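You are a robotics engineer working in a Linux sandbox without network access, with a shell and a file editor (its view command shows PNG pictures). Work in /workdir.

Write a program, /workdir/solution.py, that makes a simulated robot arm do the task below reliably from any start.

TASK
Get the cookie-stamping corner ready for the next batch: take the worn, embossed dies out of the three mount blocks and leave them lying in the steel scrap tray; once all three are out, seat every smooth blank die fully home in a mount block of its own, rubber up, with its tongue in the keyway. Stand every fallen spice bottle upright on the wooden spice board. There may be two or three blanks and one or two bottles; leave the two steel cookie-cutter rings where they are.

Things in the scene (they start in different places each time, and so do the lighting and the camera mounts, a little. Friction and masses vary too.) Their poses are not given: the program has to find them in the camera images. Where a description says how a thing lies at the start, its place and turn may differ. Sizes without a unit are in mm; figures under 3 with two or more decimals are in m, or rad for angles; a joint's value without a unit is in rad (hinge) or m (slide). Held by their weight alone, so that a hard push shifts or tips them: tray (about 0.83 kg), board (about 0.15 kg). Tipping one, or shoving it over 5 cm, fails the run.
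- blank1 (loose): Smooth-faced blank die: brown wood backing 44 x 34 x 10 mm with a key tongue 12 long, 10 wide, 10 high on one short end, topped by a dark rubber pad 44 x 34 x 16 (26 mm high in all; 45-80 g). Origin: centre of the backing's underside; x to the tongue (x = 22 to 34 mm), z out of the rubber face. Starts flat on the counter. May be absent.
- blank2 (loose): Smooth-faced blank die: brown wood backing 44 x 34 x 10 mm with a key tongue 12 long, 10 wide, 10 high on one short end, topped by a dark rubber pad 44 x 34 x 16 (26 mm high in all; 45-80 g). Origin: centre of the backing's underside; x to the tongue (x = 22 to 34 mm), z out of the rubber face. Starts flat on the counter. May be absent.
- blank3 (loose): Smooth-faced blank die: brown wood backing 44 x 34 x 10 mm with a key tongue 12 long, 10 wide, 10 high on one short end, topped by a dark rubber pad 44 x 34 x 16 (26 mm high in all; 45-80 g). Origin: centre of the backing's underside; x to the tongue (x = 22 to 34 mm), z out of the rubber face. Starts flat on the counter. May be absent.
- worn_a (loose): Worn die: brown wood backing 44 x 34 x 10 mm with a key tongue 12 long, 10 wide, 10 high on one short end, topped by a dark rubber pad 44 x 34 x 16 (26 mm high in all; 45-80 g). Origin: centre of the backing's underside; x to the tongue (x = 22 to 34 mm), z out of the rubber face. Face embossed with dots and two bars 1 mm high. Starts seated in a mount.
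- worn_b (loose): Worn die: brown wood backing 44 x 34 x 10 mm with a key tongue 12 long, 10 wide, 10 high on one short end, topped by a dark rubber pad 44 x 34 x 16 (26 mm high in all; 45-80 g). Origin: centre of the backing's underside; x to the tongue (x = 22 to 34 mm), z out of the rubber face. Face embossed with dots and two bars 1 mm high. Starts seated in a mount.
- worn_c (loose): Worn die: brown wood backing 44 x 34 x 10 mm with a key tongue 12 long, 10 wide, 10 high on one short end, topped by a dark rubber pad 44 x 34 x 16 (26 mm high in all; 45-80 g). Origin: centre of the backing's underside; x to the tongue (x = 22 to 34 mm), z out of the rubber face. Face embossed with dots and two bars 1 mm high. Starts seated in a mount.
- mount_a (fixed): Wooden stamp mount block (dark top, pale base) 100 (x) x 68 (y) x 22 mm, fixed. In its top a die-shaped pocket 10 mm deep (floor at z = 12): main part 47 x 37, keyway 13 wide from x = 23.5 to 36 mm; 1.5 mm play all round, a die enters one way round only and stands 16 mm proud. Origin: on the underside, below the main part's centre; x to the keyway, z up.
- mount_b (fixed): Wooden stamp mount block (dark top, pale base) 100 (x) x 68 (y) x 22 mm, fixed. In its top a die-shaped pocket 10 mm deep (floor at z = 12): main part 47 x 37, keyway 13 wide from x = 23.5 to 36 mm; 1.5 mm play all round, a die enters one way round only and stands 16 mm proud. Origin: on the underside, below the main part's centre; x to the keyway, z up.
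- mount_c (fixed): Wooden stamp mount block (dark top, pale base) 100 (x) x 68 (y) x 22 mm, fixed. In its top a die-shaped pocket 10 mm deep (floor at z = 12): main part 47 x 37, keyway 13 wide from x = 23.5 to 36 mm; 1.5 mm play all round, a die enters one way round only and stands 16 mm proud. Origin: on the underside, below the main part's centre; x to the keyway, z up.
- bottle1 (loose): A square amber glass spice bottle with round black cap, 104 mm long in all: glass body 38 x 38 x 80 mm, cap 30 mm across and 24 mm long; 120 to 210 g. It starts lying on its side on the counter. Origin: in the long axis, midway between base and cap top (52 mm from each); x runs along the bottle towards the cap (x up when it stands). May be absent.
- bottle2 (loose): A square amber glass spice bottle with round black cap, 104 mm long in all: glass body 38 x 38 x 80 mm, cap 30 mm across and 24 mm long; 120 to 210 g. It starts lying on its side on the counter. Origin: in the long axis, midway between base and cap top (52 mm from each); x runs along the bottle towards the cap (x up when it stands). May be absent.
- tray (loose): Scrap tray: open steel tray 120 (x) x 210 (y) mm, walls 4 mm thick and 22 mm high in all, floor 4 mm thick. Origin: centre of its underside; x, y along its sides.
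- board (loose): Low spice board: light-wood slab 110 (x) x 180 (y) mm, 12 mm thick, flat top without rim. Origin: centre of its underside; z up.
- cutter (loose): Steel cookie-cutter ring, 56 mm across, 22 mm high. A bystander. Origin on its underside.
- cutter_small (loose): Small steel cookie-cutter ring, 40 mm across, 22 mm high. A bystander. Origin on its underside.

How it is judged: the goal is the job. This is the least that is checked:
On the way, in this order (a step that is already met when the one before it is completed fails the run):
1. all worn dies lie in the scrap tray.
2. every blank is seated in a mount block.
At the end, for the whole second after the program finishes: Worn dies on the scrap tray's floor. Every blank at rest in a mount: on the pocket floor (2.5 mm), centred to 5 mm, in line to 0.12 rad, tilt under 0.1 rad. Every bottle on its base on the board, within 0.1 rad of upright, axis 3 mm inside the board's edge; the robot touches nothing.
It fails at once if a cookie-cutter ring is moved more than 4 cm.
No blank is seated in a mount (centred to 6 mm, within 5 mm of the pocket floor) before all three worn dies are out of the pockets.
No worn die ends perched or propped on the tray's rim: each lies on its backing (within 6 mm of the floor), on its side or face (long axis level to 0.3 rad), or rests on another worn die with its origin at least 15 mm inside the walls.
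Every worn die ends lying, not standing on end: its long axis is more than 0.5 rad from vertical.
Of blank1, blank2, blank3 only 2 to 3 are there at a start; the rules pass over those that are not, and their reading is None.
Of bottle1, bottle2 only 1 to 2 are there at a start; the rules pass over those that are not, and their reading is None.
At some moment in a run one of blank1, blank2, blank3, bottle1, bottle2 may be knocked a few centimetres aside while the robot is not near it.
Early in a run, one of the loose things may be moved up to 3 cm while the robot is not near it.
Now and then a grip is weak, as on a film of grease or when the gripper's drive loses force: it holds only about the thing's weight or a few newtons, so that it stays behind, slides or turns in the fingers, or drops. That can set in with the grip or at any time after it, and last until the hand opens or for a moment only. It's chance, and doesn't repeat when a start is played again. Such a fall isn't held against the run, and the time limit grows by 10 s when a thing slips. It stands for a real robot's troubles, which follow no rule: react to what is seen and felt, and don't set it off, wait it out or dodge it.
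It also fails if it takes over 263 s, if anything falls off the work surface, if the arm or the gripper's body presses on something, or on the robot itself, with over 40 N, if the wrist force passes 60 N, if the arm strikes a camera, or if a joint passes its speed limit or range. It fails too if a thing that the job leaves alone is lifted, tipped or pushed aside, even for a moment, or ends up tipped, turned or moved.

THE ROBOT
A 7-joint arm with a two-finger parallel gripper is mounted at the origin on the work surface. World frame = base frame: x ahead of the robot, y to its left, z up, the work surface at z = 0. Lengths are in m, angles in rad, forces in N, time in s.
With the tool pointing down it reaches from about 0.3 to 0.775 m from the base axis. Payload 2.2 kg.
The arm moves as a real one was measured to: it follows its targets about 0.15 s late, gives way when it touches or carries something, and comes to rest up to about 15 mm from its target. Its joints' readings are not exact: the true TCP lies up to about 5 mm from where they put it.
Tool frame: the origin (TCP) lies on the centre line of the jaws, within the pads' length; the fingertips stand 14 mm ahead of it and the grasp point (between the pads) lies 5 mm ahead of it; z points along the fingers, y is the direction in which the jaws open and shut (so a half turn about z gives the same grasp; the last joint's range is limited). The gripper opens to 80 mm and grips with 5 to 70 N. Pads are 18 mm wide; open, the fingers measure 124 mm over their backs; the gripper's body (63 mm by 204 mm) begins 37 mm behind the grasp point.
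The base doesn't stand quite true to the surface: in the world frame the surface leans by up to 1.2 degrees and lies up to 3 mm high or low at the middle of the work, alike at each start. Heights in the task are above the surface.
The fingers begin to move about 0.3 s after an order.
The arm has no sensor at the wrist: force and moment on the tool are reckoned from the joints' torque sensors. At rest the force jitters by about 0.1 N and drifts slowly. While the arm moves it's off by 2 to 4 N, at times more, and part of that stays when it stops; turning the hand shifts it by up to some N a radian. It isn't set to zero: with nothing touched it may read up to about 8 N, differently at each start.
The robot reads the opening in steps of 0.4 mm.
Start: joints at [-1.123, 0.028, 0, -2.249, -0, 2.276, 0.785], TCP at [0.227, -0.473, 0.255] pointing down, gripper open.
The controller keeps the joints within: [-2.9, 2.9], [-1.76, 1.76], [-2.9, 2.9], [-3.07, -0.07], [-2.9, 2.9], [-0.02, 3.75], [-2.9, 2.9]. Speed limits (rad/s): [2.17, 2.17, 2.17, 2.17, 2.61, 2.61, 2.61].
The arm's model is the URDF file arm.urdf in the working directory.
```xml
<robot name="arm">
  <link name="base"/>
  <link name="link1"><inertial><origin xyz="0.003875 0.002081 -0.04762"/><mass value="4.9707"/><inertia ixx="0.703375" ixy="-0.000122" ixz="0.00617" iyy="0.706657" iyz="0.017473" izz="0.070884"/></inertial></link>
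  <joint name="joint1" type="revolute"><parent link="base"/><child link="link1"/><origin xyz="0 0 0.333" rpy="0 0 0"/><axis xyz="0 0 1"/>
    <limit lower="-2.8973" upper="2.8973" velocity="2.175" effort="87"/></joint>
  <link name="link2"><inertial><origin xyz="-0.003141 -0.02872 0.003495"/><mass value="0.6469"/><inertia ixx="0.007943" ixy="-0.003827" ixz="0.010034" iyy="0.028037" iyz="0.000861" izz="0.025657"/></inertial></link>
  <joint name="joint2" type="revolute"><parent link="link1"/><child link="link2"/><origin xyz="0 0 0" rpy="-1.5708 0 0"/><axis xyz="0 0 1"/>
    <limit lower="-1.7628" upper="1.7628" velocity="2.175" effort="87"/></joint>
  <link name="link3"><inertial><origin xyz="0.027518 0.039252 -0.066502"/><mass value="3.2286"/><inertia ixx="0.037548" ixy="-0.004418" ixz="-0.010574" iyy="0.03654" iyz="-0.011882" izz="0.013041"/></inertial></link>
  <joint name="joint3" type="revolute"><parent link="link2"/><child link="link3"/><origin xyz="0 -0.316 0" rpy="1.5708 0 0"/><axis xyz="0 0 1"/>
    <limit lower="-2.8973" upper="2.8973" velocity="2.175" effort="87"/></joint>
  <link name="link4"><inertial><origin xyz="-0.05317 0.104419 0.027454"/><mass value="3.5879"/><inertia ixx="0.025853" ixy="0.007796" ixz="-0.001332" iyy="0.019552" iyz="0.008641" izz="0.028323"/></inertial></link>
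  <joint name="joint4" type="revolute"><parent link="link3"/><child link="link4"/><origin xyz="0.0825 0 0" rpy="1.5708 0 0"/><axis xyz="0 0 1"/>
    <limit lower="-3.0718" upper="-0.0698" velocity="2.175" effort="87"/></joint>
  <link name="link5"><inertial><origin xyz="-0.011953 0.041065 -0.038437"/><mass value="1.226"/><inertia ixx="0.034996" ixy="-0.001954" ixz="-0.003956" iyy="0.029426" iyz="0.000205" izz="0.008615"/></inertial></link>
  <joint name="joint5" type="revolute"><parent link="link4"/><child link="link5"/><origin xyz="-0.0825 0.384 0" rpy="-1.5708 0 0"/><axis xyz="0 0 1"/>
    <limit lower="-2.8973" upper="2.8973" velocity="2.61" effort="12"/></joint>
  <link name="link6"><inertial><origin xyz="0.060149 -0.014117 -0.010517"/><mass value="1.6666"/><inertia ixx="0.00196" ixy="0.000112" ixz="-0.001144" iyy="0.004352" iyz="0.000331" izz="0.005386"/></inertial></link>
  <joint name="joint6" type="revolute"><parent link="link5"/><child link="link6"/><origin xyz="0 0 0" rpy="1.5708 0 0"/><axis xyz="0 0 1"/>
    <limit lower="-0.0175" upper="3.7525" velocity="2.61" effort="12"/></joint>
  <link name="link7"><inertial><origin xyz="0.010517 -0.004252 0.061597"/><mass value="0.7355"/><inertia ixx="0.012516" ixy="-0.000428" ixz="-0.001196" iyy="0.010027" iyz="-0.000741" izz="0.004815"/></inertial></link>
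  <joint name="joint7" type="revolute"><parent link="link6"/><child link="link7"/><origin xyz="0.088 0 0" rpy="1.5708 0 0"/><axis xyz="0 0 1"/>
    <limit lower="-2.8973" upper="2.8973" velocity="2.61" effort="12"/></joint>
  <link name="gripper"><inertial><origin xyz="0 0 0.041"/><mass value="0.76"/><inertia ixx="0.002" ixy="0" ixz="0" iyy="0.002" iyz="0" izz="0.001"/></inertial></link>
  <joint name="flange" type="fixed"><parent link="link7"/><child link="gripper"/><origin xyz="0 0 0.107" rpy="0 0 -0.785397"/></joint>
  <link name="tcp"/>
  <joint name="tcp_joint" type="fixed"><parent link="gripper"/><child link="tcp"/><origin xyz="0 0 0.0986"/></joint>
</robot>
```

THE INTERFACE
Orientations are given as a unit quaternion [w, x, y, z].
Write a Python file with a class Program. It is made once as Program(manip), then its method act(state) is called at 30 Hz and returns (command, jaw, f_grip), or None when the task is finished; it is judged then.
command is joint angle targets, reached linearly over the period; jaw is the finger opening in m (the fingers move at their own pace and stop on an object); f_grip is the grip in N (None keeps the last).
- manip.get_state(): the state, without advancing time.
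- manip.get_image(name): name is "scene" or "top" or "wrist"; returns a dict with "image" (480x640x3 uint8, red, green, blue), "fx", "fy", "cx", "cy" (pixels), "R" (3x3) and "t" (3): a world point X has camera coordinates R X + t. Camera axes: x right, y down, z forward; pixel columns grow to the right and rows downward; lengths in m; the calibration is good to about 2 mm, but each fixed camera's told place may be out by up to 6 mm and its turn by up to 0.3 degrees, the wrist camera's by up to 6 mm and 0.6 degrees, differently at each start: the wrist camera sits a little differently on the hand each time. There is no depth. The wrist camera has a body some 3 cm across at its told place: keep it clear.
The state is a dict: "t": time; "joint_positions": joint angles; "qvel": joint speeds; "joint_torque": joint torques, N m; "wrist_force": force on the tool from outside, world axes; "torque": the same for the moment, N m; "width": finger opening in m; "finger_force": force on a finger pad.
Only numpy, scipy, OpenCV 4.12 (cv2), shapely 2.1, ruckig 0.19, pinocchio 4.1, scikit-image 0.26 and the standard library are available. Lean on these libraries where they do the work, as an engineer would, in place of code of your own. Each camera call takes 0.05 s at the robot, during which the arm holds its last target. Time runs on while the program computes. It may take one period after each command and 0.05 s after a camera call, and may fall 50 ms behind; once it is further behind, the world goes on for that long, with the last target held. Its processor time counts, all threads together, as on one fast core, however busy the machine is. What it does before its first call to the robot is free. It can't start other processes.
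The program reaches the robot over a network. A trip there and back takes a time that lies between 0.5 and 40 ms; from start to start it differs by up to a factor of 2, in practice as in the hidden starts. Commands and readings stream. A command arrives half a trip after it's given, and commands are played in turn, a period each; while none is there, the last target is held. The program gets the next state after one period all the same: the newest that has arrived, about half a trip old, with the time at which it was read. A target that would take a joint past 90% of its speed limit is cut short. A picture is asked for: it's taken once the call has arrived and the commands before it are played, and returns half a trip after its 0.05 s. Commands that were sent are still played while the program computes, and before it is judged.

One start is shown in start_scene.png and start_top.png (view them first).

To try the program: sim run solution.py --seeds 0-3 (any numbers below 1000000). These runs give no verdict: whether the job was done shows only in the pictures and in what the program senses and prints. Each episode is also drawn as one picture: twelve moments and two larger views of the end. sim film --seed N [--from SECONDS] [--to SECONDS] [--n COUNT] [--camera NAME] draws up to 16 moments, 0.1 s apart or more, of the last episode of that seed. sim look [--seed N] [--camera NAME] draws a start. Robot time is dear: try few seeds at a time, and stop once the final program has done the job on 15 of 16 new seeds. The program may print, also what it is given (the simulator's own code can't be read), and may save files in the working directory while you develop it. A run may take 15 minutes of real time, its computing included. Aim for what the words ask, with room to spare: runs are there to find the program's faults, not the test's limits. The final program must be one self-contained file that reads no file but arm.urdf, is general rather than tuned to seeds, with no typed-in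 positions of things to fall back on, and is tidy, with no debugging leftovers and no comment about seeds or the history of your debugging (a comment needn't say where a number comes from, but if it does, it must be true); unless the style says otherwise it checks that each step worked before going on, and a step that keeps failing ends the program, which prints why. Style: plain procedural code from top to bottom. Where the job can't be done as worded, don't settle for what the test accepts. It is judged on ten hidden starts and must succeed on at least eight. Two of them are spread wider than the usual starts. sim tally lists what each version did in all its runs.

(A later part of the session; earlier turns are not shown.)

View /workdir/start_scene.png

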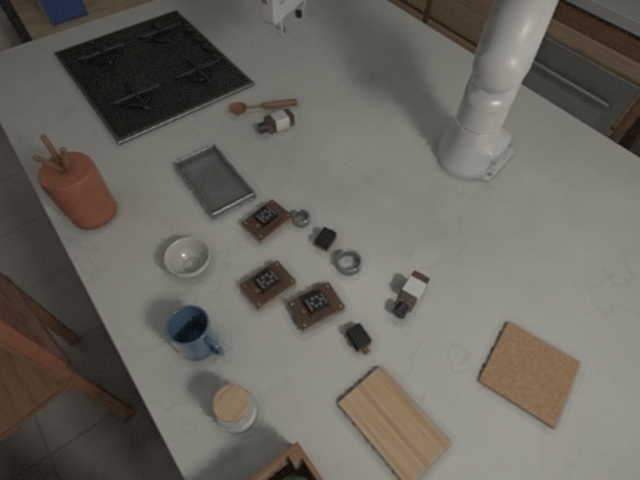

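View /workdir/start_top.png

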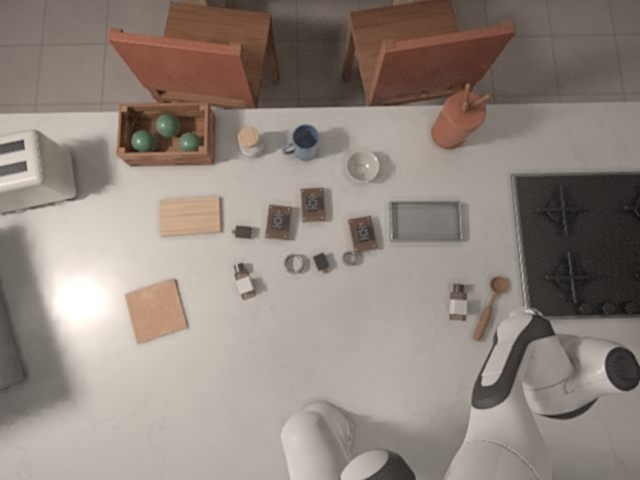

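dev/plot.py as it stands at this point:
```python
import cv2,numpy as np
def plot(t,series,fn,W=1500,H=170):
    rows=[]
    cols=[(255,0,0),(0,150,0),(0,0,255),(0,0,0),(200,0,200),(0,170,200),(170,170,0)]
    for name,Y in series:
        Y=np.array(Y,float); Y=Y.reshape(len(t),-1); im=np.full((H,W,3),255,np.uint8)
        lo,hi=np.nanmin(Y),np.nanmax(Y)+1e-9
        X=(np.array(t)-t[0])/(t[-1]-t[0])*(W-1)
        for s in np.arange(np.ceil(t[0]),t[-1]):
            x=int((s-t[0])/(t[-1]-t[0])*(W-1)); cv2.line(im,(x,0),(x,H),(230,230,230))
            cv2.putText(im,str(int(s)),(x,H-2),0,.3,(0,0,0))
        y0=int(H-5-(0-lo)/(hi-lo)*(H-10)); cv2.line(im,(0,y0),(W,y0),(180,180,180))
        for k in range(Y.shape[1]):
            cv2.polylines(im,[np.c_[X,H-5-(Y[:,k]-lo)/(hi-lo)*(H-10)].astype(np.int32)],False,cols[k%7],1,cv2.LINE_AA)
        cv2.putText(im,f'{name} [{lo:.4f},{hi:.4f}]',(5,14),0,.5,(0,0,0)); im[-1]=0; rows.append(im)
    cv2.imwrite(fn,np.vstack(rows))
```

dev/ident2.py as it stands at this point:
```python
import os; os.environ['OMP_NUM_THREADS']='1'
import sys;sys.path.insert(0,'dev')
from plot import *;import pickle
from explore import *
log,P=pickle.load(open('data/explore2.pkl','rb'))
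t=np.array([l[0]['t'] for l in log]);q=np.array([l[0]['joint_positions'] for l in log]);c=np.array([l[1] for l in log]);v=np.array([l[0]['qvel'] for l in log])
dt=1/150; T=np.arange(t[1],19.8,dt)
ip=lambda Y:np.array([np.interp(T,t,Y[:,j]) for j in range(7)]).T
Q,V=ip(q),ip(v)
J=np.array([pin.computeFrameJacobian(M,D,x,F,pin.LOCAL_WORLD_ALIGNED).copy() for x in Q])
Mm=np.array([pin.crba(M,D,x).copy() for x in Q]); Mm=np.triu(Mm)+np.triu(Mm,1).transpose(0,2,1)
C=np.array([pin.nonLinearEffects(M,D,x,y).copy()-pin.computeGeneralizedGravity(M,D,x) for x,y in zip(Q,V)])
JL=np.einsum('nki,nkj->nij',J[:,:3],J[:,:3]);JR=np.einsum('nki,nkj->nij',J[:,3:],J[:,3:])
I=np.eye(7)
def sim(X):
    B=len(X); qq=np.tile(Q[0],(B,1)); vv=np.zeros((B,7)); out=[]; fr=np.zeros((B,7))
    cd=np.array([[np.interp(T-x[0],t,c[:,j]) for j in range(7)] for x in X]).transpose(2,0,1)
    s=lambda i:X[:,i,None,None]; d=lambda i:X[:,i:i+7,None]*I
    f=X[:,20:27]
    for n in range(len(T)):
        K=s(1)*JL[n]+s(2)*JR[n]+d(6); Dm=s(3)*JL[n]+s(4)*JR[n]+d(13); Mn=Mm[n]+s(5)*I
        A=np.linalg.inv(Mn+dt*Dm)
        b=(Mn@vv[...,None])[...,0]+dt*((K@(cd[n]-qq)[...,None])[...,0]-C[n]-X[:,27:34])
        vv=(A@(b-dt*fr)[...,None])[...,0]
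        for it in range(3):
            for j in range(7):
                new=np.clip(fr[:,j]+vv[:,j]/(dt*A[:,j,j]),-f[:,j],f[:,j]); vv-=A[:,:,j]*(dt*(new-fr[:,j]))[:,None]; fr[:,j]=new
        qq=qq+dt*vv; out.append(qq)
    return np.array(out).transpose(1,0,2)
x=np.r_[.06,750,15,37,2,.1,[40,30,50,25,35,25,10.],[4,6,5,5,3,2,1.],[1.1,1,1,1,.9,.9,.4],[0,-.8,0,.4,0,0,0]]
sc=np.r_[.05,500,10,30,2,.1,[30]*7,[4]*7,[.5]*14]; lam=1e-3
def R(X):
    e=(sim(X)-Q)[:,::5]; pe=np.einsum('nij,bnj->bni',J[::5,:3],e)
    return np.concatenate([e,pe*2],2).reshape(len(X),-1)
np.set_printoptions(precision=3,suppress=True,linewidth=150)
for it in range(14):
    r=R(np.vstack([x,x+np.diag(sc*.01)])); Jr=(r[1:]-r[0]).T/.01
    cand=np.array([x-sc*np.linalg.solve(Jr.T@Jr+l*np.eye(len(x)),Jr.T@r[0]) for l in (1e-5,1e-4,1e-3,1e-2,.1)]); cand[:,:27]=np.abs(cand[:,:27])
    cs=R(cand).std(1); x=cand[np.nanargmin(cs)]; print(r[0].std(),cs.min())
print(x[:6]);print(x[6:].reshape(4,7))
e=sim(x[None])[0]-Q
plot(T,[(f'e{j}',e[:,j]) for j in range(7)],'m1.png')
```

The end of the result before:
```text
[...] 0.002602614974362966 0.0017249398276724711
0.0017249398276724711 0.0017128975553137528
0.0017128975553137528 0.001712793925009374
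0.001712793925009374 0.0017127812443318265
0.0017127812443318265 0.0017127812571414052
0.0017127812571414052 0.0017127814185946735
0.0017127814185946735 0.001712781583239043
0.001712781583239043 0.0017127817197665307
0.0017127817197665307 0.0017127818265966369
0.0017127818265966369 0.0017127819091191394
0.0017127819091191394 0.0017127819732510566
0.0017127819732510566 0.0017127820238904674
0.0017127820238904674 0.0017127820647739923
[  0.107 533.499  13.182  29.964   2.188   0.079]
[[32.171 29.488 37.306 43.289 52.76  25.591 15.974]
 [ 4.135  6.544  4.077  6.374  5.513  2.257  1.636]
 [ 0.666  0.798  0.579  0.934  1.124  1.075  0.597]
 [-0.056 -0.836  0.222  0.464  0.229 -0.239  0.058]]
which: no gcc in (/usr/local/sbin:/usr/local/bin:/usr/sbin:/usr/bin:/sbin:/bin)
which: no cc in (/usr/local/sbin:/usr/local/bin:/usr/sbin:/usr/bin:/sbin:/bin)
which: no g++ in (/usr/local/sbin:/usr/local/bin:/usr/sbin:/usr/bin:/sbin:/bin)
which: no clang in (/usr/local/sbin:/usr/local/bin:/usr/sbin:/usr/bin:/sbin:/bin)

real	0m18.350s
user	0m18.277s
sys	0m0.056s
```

```bash
cd /workdir; python -c "
import cv2,numpy as np,pickle
log,P=pickle.load(open('data/explore.pkl','rb'));l2,P2=pickle.load(open('data/explore2.pkl','rb'))
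g=lambda a:(255*(a/255.)**.6).astype(np.uint8)
I=[P[-3],P[-2],P[-1],P2[2],P2[3]]
cv2.imwrite('m1.png',np.vstack([cv2.resize(g(p[1]['image'][355:480,0:500,::-1]),None,fx=3,fy=3,interpolation=cv2.INTER_CUBIC) for p in I]))
cv2.imwrite('m2.png',np.hstack([cv2.resize(g(P[7][1]['image'][50:340,350:600,::-1]),None,fx=3,fy=3,interpolation=cv2.INTER_CUBIC),cv2.resize(g(P[10][1]['image'][60:350,0:250,::-1]),None,fx=3,fy=3,interpolation=cv2.INTER_CUBIC)]))
"
for s in $(seq 10 41); do sim look --seed $s --camera top >/dev/null; done; python -c "
import cv2,numpy as np
I=[cv2.imread(f'pics/look_{i}.png')[110:370,120:540] for i in range(11,43)]
cv2.imwrite('m3.png',np.vstack([np.hstack(I[i:i+4]) for i in range(0,32,4)]))"
```

View /workdir/m1.png

View /workdir/m2.png

View /workdir/m3.png

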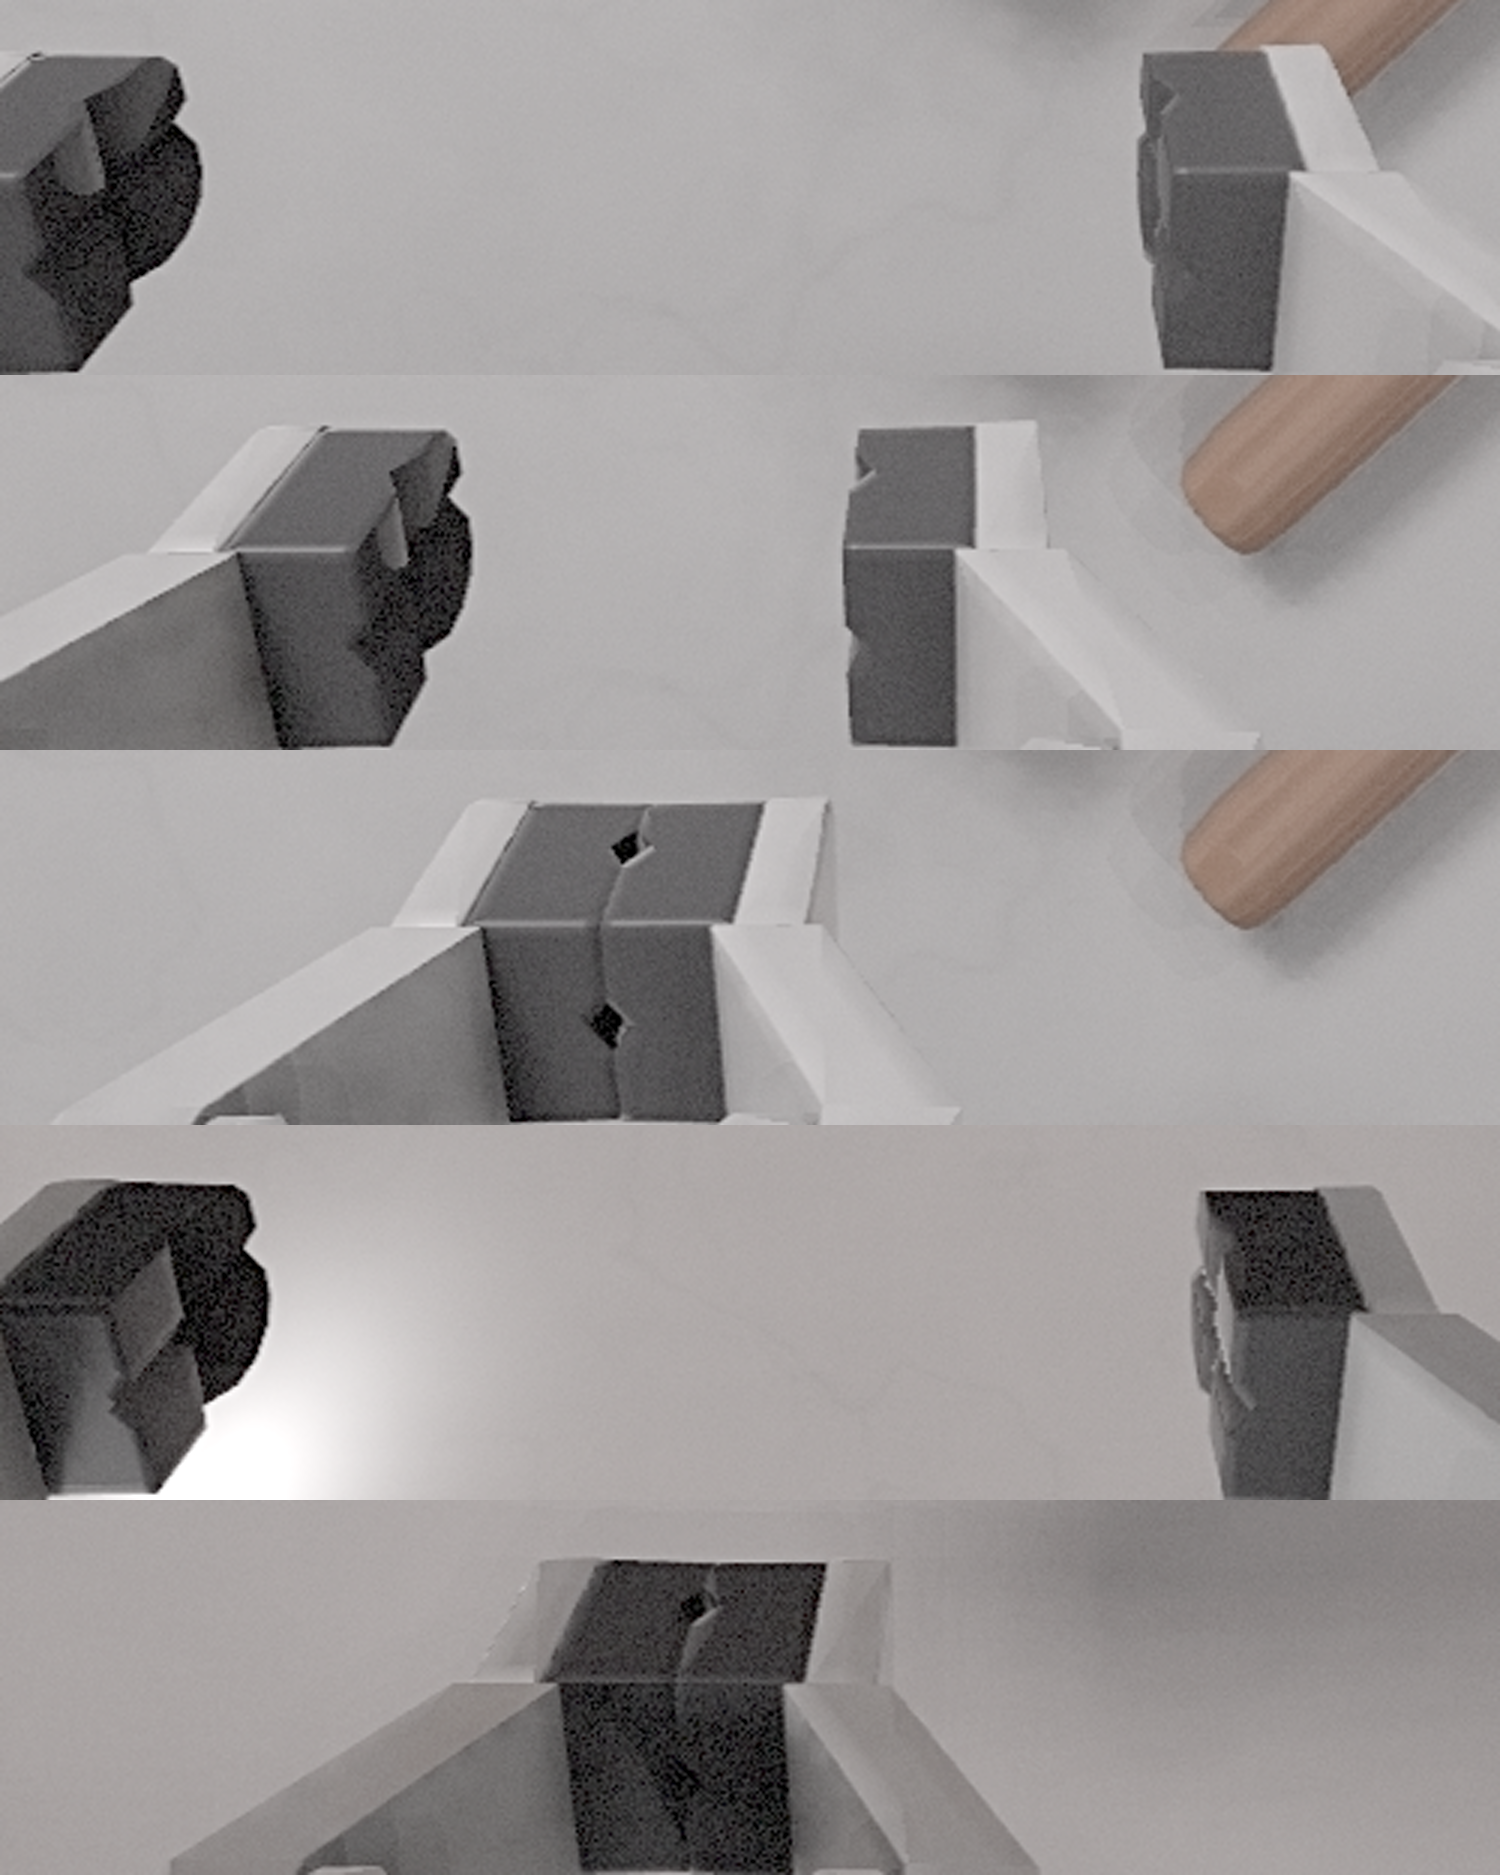

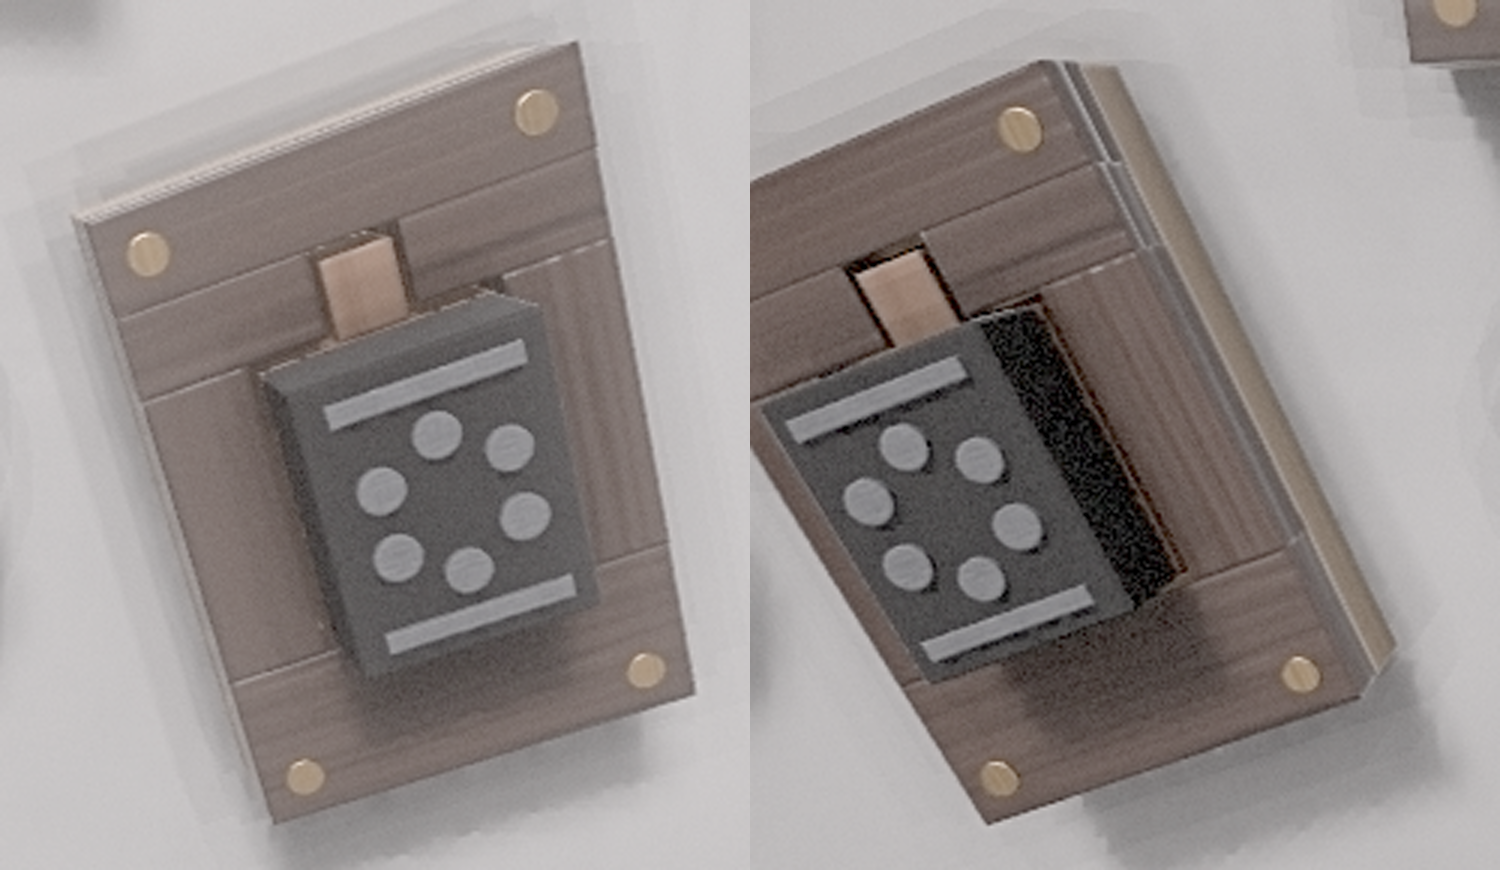

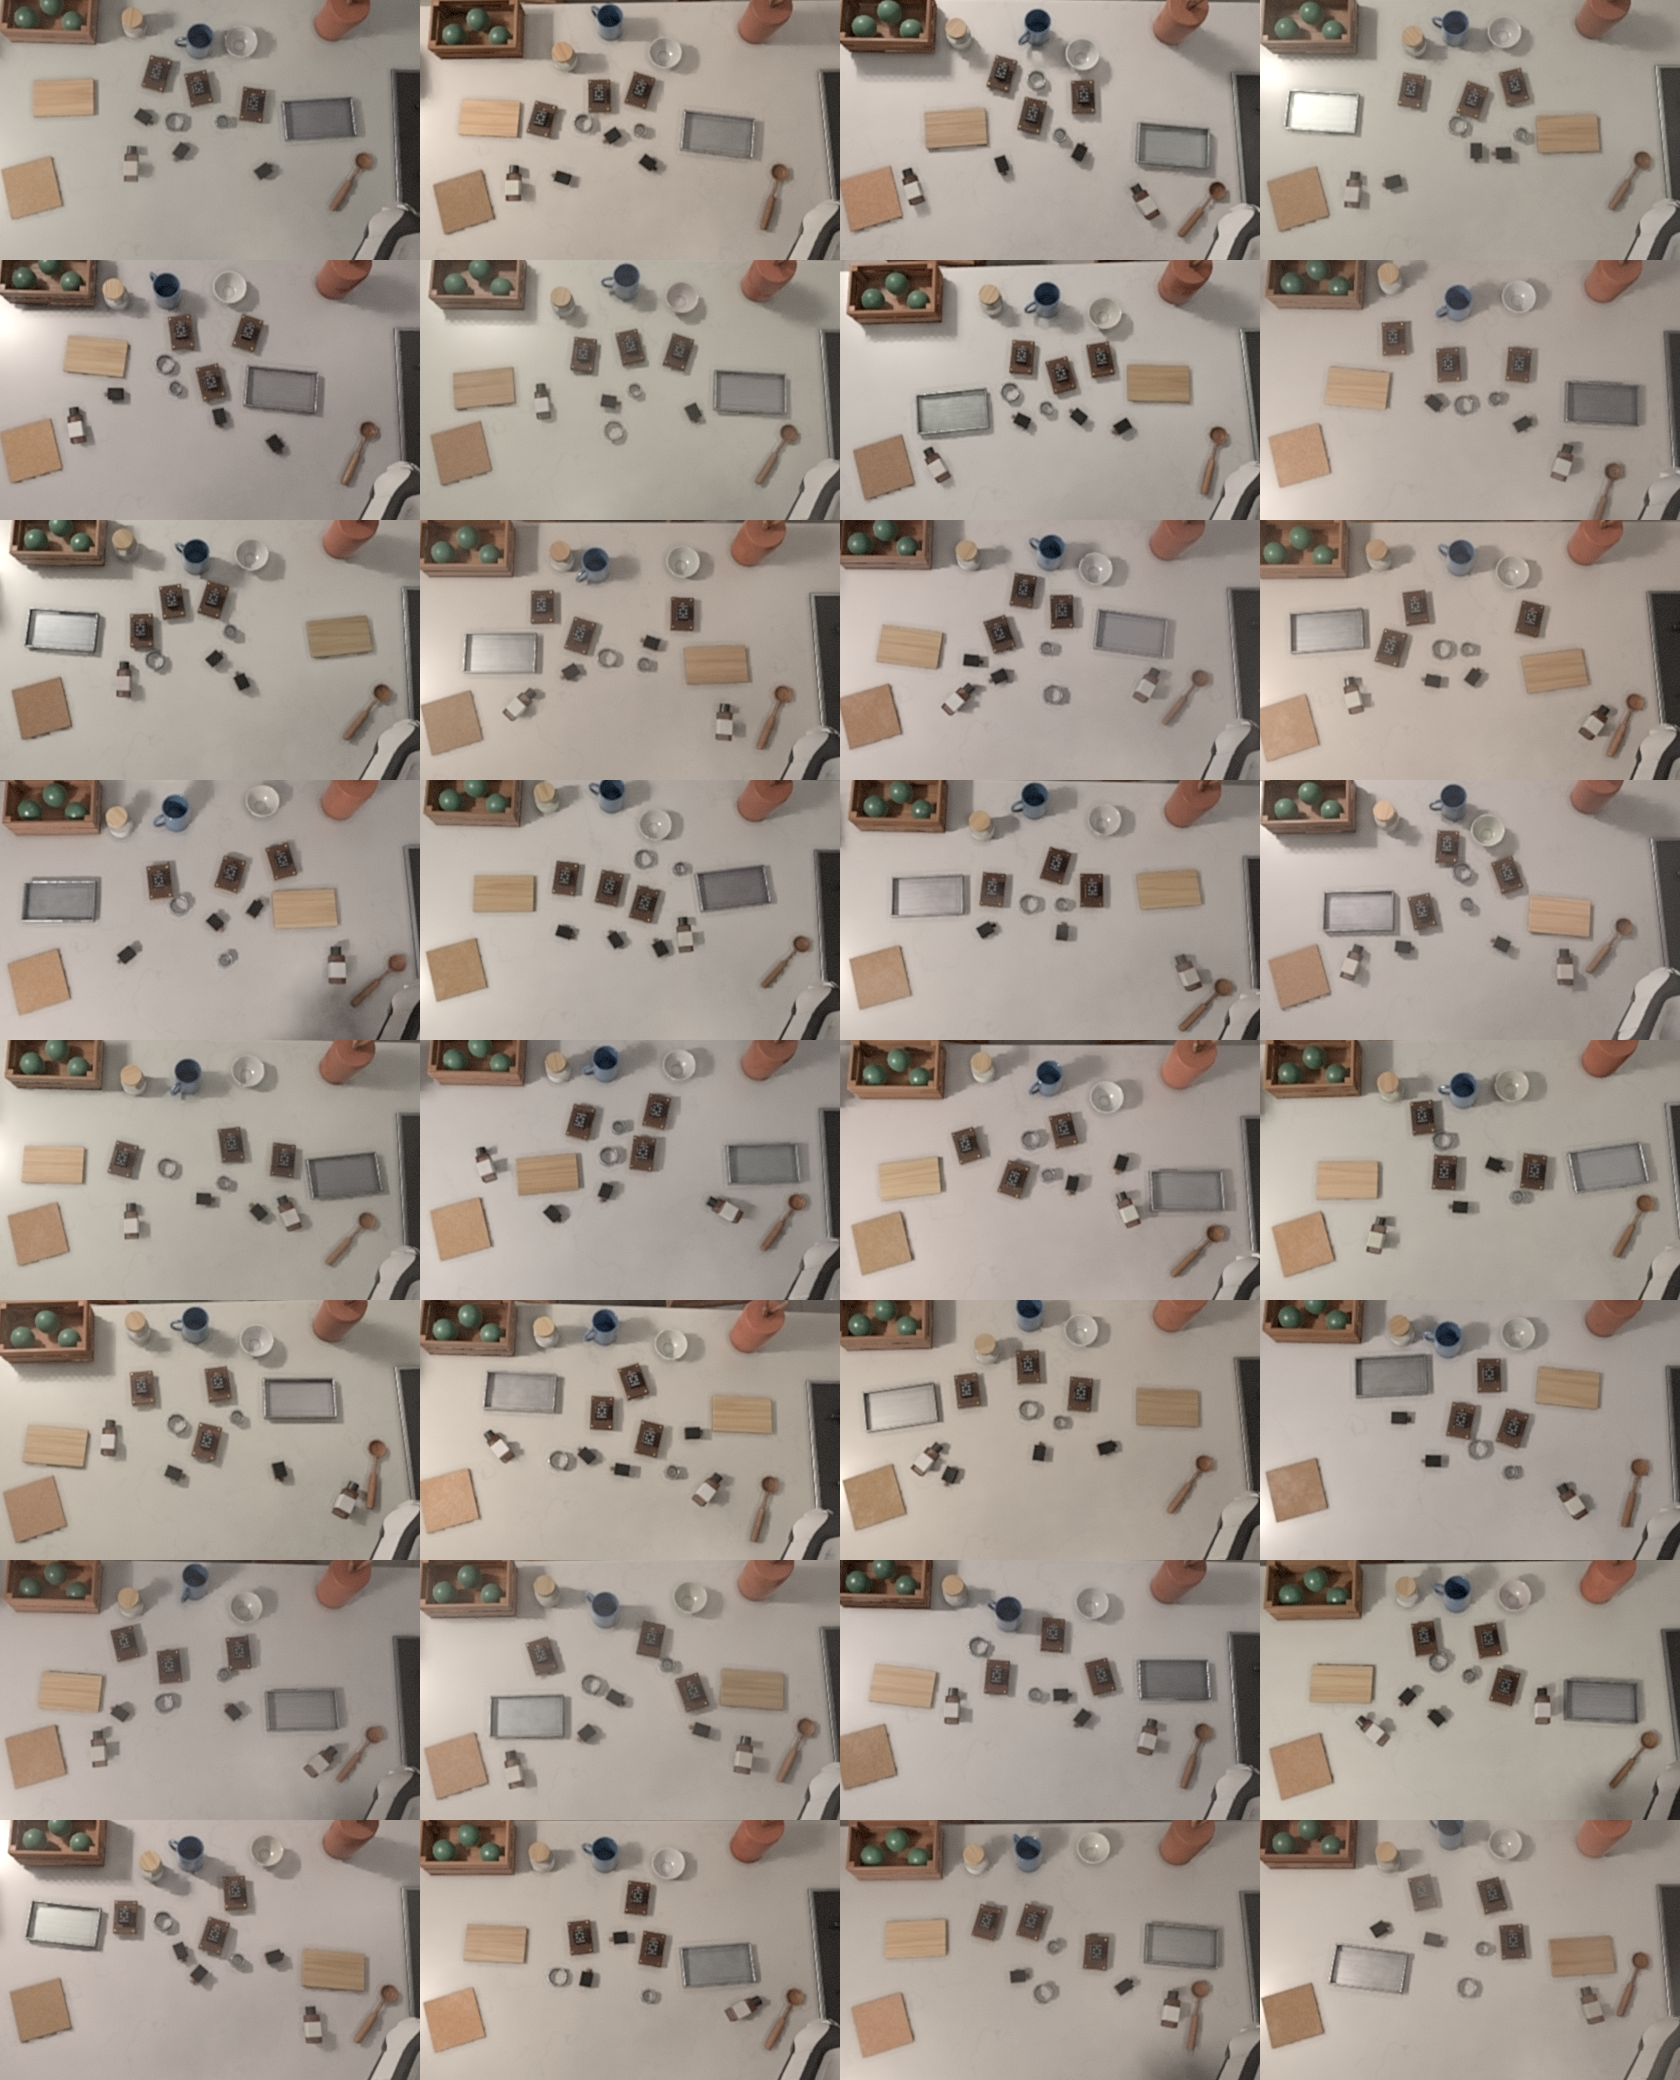

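```bash
cd /workdir; mkdir -p src; cat > src/a_head.py <<'EOF'
"""Gets the cookie-stamping corner ready: worn dies into the tray, blanks into the mounts, bottles onto the board.

The top camera finds the things roughly. Before each step the wrist camera measures them by fitting the edges of
solid models, and after each step it checks the result. Functions that take robot time are generators that yield
one command per period. Poses are 4 x 4 matrices; lengths are in metres unless marked as mm.
"""
from collections import deque
from itertools import product
from types import SimpleNamespace

import cv2
import numpy as np
import pinocchio as pin
from scipy.ndimage import map_coordinates
from scipy.spatial import ConvexHull, cKDTree
from scipy.spatial.transform import Rotation

cv2.setNumThreads(1)

MM = 0.001
PERIOD = 1 / 30
X, Y, Z = np.eye(3)

robot = SimpleNamespace()   # latest readings, the tracker's state and the wrist camera's calibration
world = SimpleNamespace()   # what is known of the counter and the things on it


class Failure(Exception):
    """A step keeps failing, which ends the program."""


class Retry(Exception):
    """One attempt at a step went wrong."""


# ---------------------------------------------------------------- poses

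def shift(x=0.0, y=0.0, z=0.0):
    pose = np.eye(4)
    pose[:3, 3] = x, y, z
    return pose


def turn(axis, angle=1.0):
    pose = np.eye(4)
    pose[:3, :3] = pin.exp3(np.asarray(axis, float) * angle)
    return pose


def inverse(pose):
    return np.linalg.inv(pose)


def apply(pose, points):
    return points @ pose[:3, :3].T + pose[:3, 3]


def raised(pose, height):
    return shift(z=height) @ pose


def heading(pose):
    return np.arctan2(pose[1, 0], pose[0, 0])


def distance(a, b):
    return np.linalg.norm(a[:3, 3] - b[:3, 3])


def angle_between(a, b):
    return np.linalg.norm(pin.log3(a[:3, :3].T @ b[:3, :3]))


EOF
cat > src/b_arm.py <<'EOF'
# ---------------------------------------------------------------- arm

ARM = pin.buildModelFromUrdf("arm.urdf")
ARM_DATA = ARM.createData()
TCP = ARM.getFrameId("tcp")
Q_LOW = ARM.lowerPositionLimit + 0.08
Q_HIGH = ARM.upperPositionLimit - 0.08
POINTING_DOWN = turn(X, np.pi)

# The arm's servo as springs and dampers in tool and joint space plus dry friction, fitted to recorded motion.
TOOL_STIFFNESS = np.array([530, 530, 530, 13, 13, 13])
TOOL_DAMPING = np.array([30, 30, 30, 2.2, 2.2, 2.2])
JOINT_STIFFNESS = np.array([32, 30, 37, 43, 53, 26, 16])
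JOINT_DAMPING = np.array([4.1, 6.5, 4.1, 6.4, 5.5, 2.3, 1.6])
JOINT_FRICTION = np.array([0.67, 0.8, 0.58, 0.93, 1.1, 1.05, 0.6])
JOINT_BIAS = np.array([0, -0.8, 0.1, 0.45, 0.1, -0.2, 0])
DELAY = 3   # periods


def forward(q):
    pin.framesForwardKinematics(ARM, ARM_DATA, q)
    return ARM_DATA.oMf[TCP].homogeneous


def jacobian(q):
    return pin.computeFrameJacobian(ARM, ARM_DATA, q, TCP, pin.LOCAL_WORLD_ALIGNED)


def pose_error(goal, pose):
    return np.r_[goal[:3, 3] - pose[:3, 3], pin.log3(goal[:3, :3] @ pose[:3, :3].T)]


def solve_near(goal, q, steps=8):
    """Joints near q that reach the goal; joints close to a limit are made to move less."""
    for _ in range(steps):
        error = pose_error(goal, forward(q))
        if np.abs(error).max() < 1e-6:
            break
        J = jacobian(q)
        JW = J * np.clip(np.minimum(q - Q_LOW, Q_HIGH - q) / 0.4, 0.03, 1)
        step = JW.T @ np.linalg.solve(JW @ J.T + 1e-6 * np.eye(6), error)
        q = np.clip(q + step / max(1, np.abs(step).max() / 0.4), Q_LOW, Q_HIGH)
    return q


def reaches(q, goal):
    return np.abs(pose_error(goal, forward(q))).max() < 2e-4


def solve(goal):
    """Elbow-up joints that reach the goal, or None."""
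    wrist = goal[:3, 3] - 0.2 * goal[:3, 2]
    seed = np.array([np.arctan2(wrist[1], wrist[0]), 0.3, 0, -2.1, 0, 2.4, 0])
    relative = forward(seed)[:3, :3].T @ goal[:3, :3]
    twist = np.arctan2(relative[1, 0] - relative[0, 1], relative[0, 0] + relative[1, 1])
    for last in (twist, -twist) if abs(twist) > 2.4 else (twist,):
        seed[6] = np.clip(last, -2.5, 2.5)
        q = solve_near(goal, seed, 25)
        if reaches(q, goal) and abs(q[2]) < 1.0:
            return q
    return None


def tool():
    return forward(robot.state["joint_positions"])


def tick(q, speed=np.zeros(7), acceleration=np.zeros(7), touching=False):
    """Sends one command that makes the arm follow q in spite of its lag and friction.

    When touching, the error is not integrated, so the arm stays soft.
    """
    robot.q = q
    robot.sent.append((q, speed))
    due, due_speed = robot.sent[0]
    J = jacobian(q)
    stiffness = J.T * TOOL_STIFFNESS @ J + np.diag(JOINT_STIFFNESS)
    damping = J.T * TOOL_DAMPING @ J + np.diag(JOINT_DAMPING)
    robot.friction += (np.sign(speed) * JOINT_FRICTION - robot.friction) * np.minimum(1, np.abs(speed) / SLIDE)
    if not touching:
        error = due - robot.state["joint_positions"]
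        calm = 1 / (1 + (np.abs(due_speed).max() / 0.25) ** 2)
        stuck = np.abs(robot.state["qvel"]) < 0.003
        robot.friction += BREAK * PERIOD * stuck * calm * np.clip(error / E0, -1, 1) * JOINT_FRICTION
        robot.friction = np.clip(robot.friction, -JOINT_FRICTION, JOINT_FRICTION)
        robot.load = np.clip(robot.load + KI * PERIOD * calm * stiffness @ error, -LOAD_LIMIT, LOAD_LIMIT)
    inertia = pin.rnea(ARM, ARM_DATA, q, speed, acceleration) - pin.computeGeneralizedGravity(ARM, ARM_DATA, q)
    torque = damping @ speed + inertia + robot.friction + robot.load + JOINT_BIAS
    command = np.clip(q + np.linalg.solve(stiffness, torque), ARM.lowerPositionLimit + 0.02, ARM.upperPositionLimit - 0.02)
    robot.state = yield command, robot.jaw, robot.grip


SLIDE, BREAK, E0, KI = 0.02, 5, 0.002, 2.0
LOAD_LIMIT = np.array([1.5, 3, 1.5, 2.5, 1, 1, 0.6])


def wait(seconds, touching=False):
    for _ in range(round(seconds / PERIOD)):
        yield from tick(robot.q, touching=touching)


def settle(tolerance=0.7 * MM, limit=1.2):
    """Waits until the tool is at rest where it was sent."""
    for count in range(round(limit / PERIOD)):
        yield from tick(robot.q)
        error = pose_error(forward(robot.q), tool())
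        still = np.abs(robot.state["qvel"]).max() < 0.02
        if count >= DELAY and still and np.linalg.norm(error[:3]) < tolerance and np.linalg.norm(error[3:]) < 12 * tolerance:
            return


def line_to(q_goal, speed, turn_speed):
    """Joint samples, one a period, that take the tool along a straight line with a minimum-jerk profile."""
    q_start = robot.q
    start, goal = forward(q_start), forward(q_goal)
    length, sweep = distance(start, goal), np.abs(q_goal - q_start).max()
    duration = max(0.3, 1.875 * length / speed, 1.875 * sweep / turn_speed, np.sqrt(4 * length), np.sqrt(sweep))
    u = np.linspace(0, 1, int(duration / PERIOD) + 2)
    path = []
    for s in 10 * u ** 3 - 15 * u ** 4 + 6 * u ** 5:
        q = q_start + s * (q_goal - q_start)
        pose = forward(q)
        pose[:3, 3] = start[:3, 3] + s * (goal[:3, 3] - start[:3, 3])
        path.append(solve_near(pose, q))
    return np.array(path)


def move(goal, q_goal=None, speed=0.6, turn_speed=1.6, touching=False, stop=None):
    """Moves the tool straight to the goal. Returns False if stop() ended the move early."""
    if q_goal is None:
        q_goal = solve_near(goal, robot.q, 30)
        if not reaches(q_goal, goal):
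            raise Retry("a pose is out of reach")
    path = line_to(q_goal, speed, turn_speed)
    speeds = np.gradient(path, PERIOD, axis=0)
    for q, v, a in zip(path, speeds, np.gradient(speeds, PERIOD, axis=0)):
        yield from tick(q, v, a, touching)
        if stop is not None and stop():
            return False
    return True


EOF
cat > dev/tune.py <<'EOF'
import os,sys; os.environ['OMP_NUM_THREADS']='1'
sys.path.insert(0,'dev'); from plot import plot
exec(open('src/a_head.py').read()+open('src/b_arm.py').read())
def episode(seed,show=False):
    rng=np.random.default_rng(seed)
    f=JOINT_FRICTION*rng.uniform(.7,1.3,7); b=JOINT_BIAS+rng.normal(0,.15,7); dl=rng.uniform(.085,.125); ks=rng.uniform(.85,1.15)
    q=solve(shift(.5,0,.1)@POINTING_DOWN); v=np.zeros(7); fr=np.zeros(7)
    robot.state=dict(joint_positions=q,qvel=v,t=0);robot.q=q;robot.sent=deque([(q,v)]*(DELAY+1),DELAY+1);robot.friction=np.zeros(7);robot.load=np.zeros(7);robot.jaw=0;robot.grip=0
    res=[];E=[];pay=[0]
    def prog():
        for i in range(4):
            g=shift(rng.uniform(.4,.68),rng.uniform(-.3,.3),.08)@turn(Z,rng.uniform(-1,1))@POINTING_DOWN
            pay[0]=rng.uniform(0,1)
            yield from move(g,solve(g)); t=robot.state['t']; yield from settle(); r=[robot.state['t']-t,distance(g,tool())*1e3]
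            g=shift(*rng.normal(0,.002,2),-.02)@g
            yield from move(g); t=robot.state['t']; yield from settle(.0005); r+=[robot.state['t']-t,distance(g,tool())*1e3]
            g=raised(g,-.015); yield from move(g,speed=.04,touching=True); yield from wait(.15,True); e=pose_error(g,tool()); res.append(r+[np.hypot(*e[:2])*1e3,np.linalg.norm(e[3:])*1e3])
            yield from move(raised(g,.04))
    G=prog(); C=[q]*6;T=list(np.arange(-6,0)/30); t=0; c=next(G)
    while True:
        C.append(c[0]);T.append(t)
        J=jacobian(q);K=ks*(J.T*TOOL_STIFFNESS@J+np.diag(JOINT_STIFFNESS));Dm=J.T*TOOL_DAMPING@J+np.diag(JOINT_DAMPING)
        Mm=pin.crba(ARM,ARM_DATA,q);Mm=np.triu(Mm)+np.triu(Mm,1).T+.08*np.eye(7);dt=1/120;A=np.linalg.inv(Mm+dt*Dm);CC=np.array(C[-7:])
        nl=pin.nonLinearEffects(ARM,ARM_DATA,q,v)-pin.computeGeneralizedGravity(ARM,ARM_DATA,q)
        for k in range(4):
            x=6+(k*dt-dl)*30; i=int(x); cd=CC[i]+(x-i)*(CC[i+1]-CC[i])
            v=A@(Mm@v+dt*(K@(cd-q)-b-nl-fr-J[2]*pay[0]))
            for it in range(2):
                for j in range(7):
                    new=min(max(fr[j]+v[j]/(dt*A[j,j]),-f[j]),f[j]); v=v-A[:,j]*dt*(new-fr[j]); fr[j]=new
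            q=q+dt*v
        t+=1/30; E.append(np.r_[t,pose_error(forward(robot.sent[1][0]),forward(q))])
        try: c=G.send(dict(joint_positions=q,qvel=v+rng.normal(0,.0005,7),t=t))
        except StopIteration: break
    if show: E=np.array(E); plot(E[:,0],[('p',np.clip(E[:,1:4],-.004,.004)),('r',np.clip(E[:,4:],-.02,.02))],'m1.png',H=400)
    return res
def job(p):
    globals().update(zip(('SLIDE','BREAK','E0','KI'),p)); r=np.vstack([episode(s) for s in range(8)]); return p,r.mean(0),np.percentile(r,90,axis=0)
if __name__=='__main__':
    np.set_printoptions(precision=2,suppress=True,linewidth=150)
    from multiprocessing import Pool
    for r in Pool(4).imap(job,list(product((.01,.03),(0,3,8),(.001,.003),(1.5,3)))): print(*r)
    episode(0,True)
EOF
time python dev/tune.py
```

```text
(0.01, 0, 0.001, 1.5) [1.18 1.64 1.17 1.83 1.4  8.48] [ 1.2   2.64  1.2   3.85  2.91 15.14]
(0.01, 0, 0.001, 3) [ 1.17  1.11  1.2   1.55  1.79 10.71] [ 1.2   1.66  1.2   2.71  4.49 15.09]
(0.01, 0, 0.003, 1.5) [1.18 1.64 1.17 1.83 1.4  8.48] [ 1.2   2.64  1.2   3.85  2.91 15.14]
(0.01, 0, 0.003, 3) [ 1.17  1.11  1.2   1.55  1.79 10.71] [ 1.2   1.66  1.2   2.71  4.49 15.09]
(0.01, 3, 0.001, 1.5) [0.91 0.6  1.03 0.64 0.43 2.56] [1.2  0.98 1.2  1.38 0.94 4.6 ]
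(0.01, 3, 0.001, 3) [1.03 1.14 1.16 1.18 0.92 5.28] [ 1.2   1.72  1.2   2.    1.44 10.77]
(0.01, 3, 0.003, 1.5) [0.93 0.58 1.01 0.56 0.5  2.21] [1.2  0.81 1.2  0.88 0.93 4.21]
(0.01, 3, 0.003, 3) [1.07 1.16 1.04 0.94 0.85 4.47] [1.2  1.81 1.2  1.77 1.44 9.78]
(0.01, 8, 0.001, 1.5) [1.11 1.03 1.11 1.06 0.8  4.29] [1.2  1.52 1.2  1.66 1.26 7.43]
(0.01, 8, 0.001, 3) [1.15 1.84 1.18 1.71 1.29 6.6 ] [ 1.2   3.08  1.2   2.59  2.36 11.12]
(0.01, 8, 0.003, 1.5) [1.1  0.98 1.09 0.98 0.74 3.75] [1.2  1.55 1.2  1.74 1.24 6.39]
(0.01, 8, 0.003, 3) [1.11 1.8  1.12 1.58 1.17 6.4 ] [ 1.2   2.92  1.2   2.55  2.2  10.52]
(0.03, 0, 0.001, 1.5) [1.09 1.48 1.19 1.68 1.29 9.9 ] [ 1.2   2.68  1.2   3.71  2.61 16.85]
(0.03, 0, 0.001, 3) [1.16 1.11 1.19 1.63 1.82 9.62] [ 1.2   1.62  1.2   2.77  4.34 16.55]
(0.03, 0, 0.003, 1.5) [1.09 1.48 1.19 1.68 1.29 9.9 ] [ 1.2   2.68  1.2   3.71  2.61 16.85]
(0.03, 0, 0.003, 3) [1.16 1.11 1.19 1.63 1.82 9.62] [ 1.2   1.62  1.2   2.77  4.34 16.55]
(0.03, 3, 0.001, 1.5) [1.   0.58 1.03 0.72 0.44 2.64] [1.2  1.05 1.2  1.41 1.04 4.49]
(0.03, 3, 0.001, 3) [1.07 1.15 1.06 1.02 0.9  5.  ] [ 1.2   1.64  1.2   1.78  1.53 11.68]
(0.03, 3, 0.003, 1.5) [0.95 0.6  1.01 0.52 0.5  2.4 ] [1.2  0.83 1.2  0.89 0.95 4.52]
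(0.03, 3, 0.003, 3) [1.06 1.01 1.05 0.89 0.99 4.93] [1.2  1.64 1.2  1.73 1.48 9.91]
(0.03, 8, 0.001, 1.5) [1.1  0.99 1.08 1.06 0.78 4.1 ] [1.2  1.5  1.2  1.73 1.32 7.23]
(0.03, 8, 0.001, 3) [1.14 1.8  1.17 1.59 1.36 6.26] [ 1.2   2.91  1.2   2.43  2.39 11.15]
(0.03, 8, 0.003, 1.5) [1.05 1.   1.02 1.07 0.73 4.45] [1.2  1.66 1.2  1.85 1.32 8.13]
(0.03, 8, 0.003, 3) [1.07 1.73 1.15 1.59 1.22 6.68] [ 1.2   2.97  1.2   2.6   2.22 12.12]

real	0m10.314s
user	0m37.934s
sys	0m0.117s
```

```bash
cd /workdir; sed -i 's/product((.01,.03),(0,3,8),(.001,.003),(1.5,3))/product((.02,),(2,3,5),(.002,.004),(.4,.8,1.2))/; s/    episode(0,True)/    job((.02,3,.003,.8));episode(0,True)/' dev/tune.py; python dev/tune.py
```

View /workdir/m1.png

```text
(0.02, 2, 0.002, 0.4) [1.12 0.99 1.11 0.73 0.42 3.39] [1.2  1.71 1.2  1.11 0.59 6.19]
(0.02, 2, 0.002, 0.8) [1.12 0.8  1.03 0.76 0.36 2.41] [1.2  1.13 1.2  1.34 0.68 4.43]
(0.02, 2, 0.002, 1.2) [0.99 0.63 1.01 0.7  0.56 2.81] [1.2  0.74 1.2  1.25 1.07 4.64]
(0.02, 2, 0.004, 0.4) [1.13 1.07 1.13 0.75 0.49 2.74] [1.2  1.61 1.2  1.15 0.7  5.1 ]
(0.02, 2, 0.004, 0.8) [1.16 0.93 1.07 0.83 0.38 2.24] [1.2  1.35 1.2  1.27 0.69 4.24]
(0.02, 2, 0.004, 1.2) [1.06 0.72 1.14 0.7  0.62 3.02] [1.2  0.97 1.2  1.11 1.13 4.46]
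(0.02, 3, 0.002, 0.4) [1.01 0.83 0.91 0.52 0.41 3.02] [1.2  1.38 1.2  0.78 0.63 5.48]
(0.02, 3, 0.002, 0.8) [0.98 0.69 1.03 0.57 0.41 2.67] [1.2  1.04 1.2  0.84 0.72 4.46]
(0.02, 3, 0.002, 1.2) [0.96 0.65 1.02 0.56 0.39 3.12] [1.2  0.87 1.2  1.06 0.89 5.47]
(0.02, 3, 0.004, 0.4) [1.06 0.91 1.   0.59 0.44 3.11] [1.2  1.43 1.2  0.89 0.66 5.06]
(0.02, 3, 0.004, 0.8) [1.   0.68 0.98 0.55 0.43 2.48] [1.2  0.97 1.2  0.81 0.61 3.83]
(0.02, 3, 0.004, 1.2) [0.97 0.6  0.95 0.59 0.44 2.48] [1.2  0.92 1.2  0.91 1.05 5.24]
(0.02, 5, 0.002, 0.4) [0.97 0.81 1.   0.91 0.49 3.79] [1.2  1.41 1.2  1.54 0.88 6.31]
(0.02, 5, 0.002, 0.8) [0.99 0.78 1.01 0.96 0.48 3.62] [1.2  1.41 1.2  1.85 0.83 6.2 ]
(0.02, 5, 0.002, 1.2) [0.96 0.81 1.07 1.04 0.47 3.34] [1.2  1.27 1.2  1.95 0.84 5.56]
(0.02, 5, 0.004, 0.4) [0.99 0.84 1.08 0.81 0.42 3.01] [1.2  1.37 1.2  1.25 0.67 4.63]
(0.02, 5, 0.004, 0.8) [1.06 0.84 1.07 0.84 0.43 2.97] [1.2  1.39 1.2  1.43 0.76 4.53]
(0.02, 5, 0.004, 1.2) [0.96 0.8  1.03 0.79 0.39 3.19] [1.2  1.68 1.2  1.41 0.68 6.38]
```

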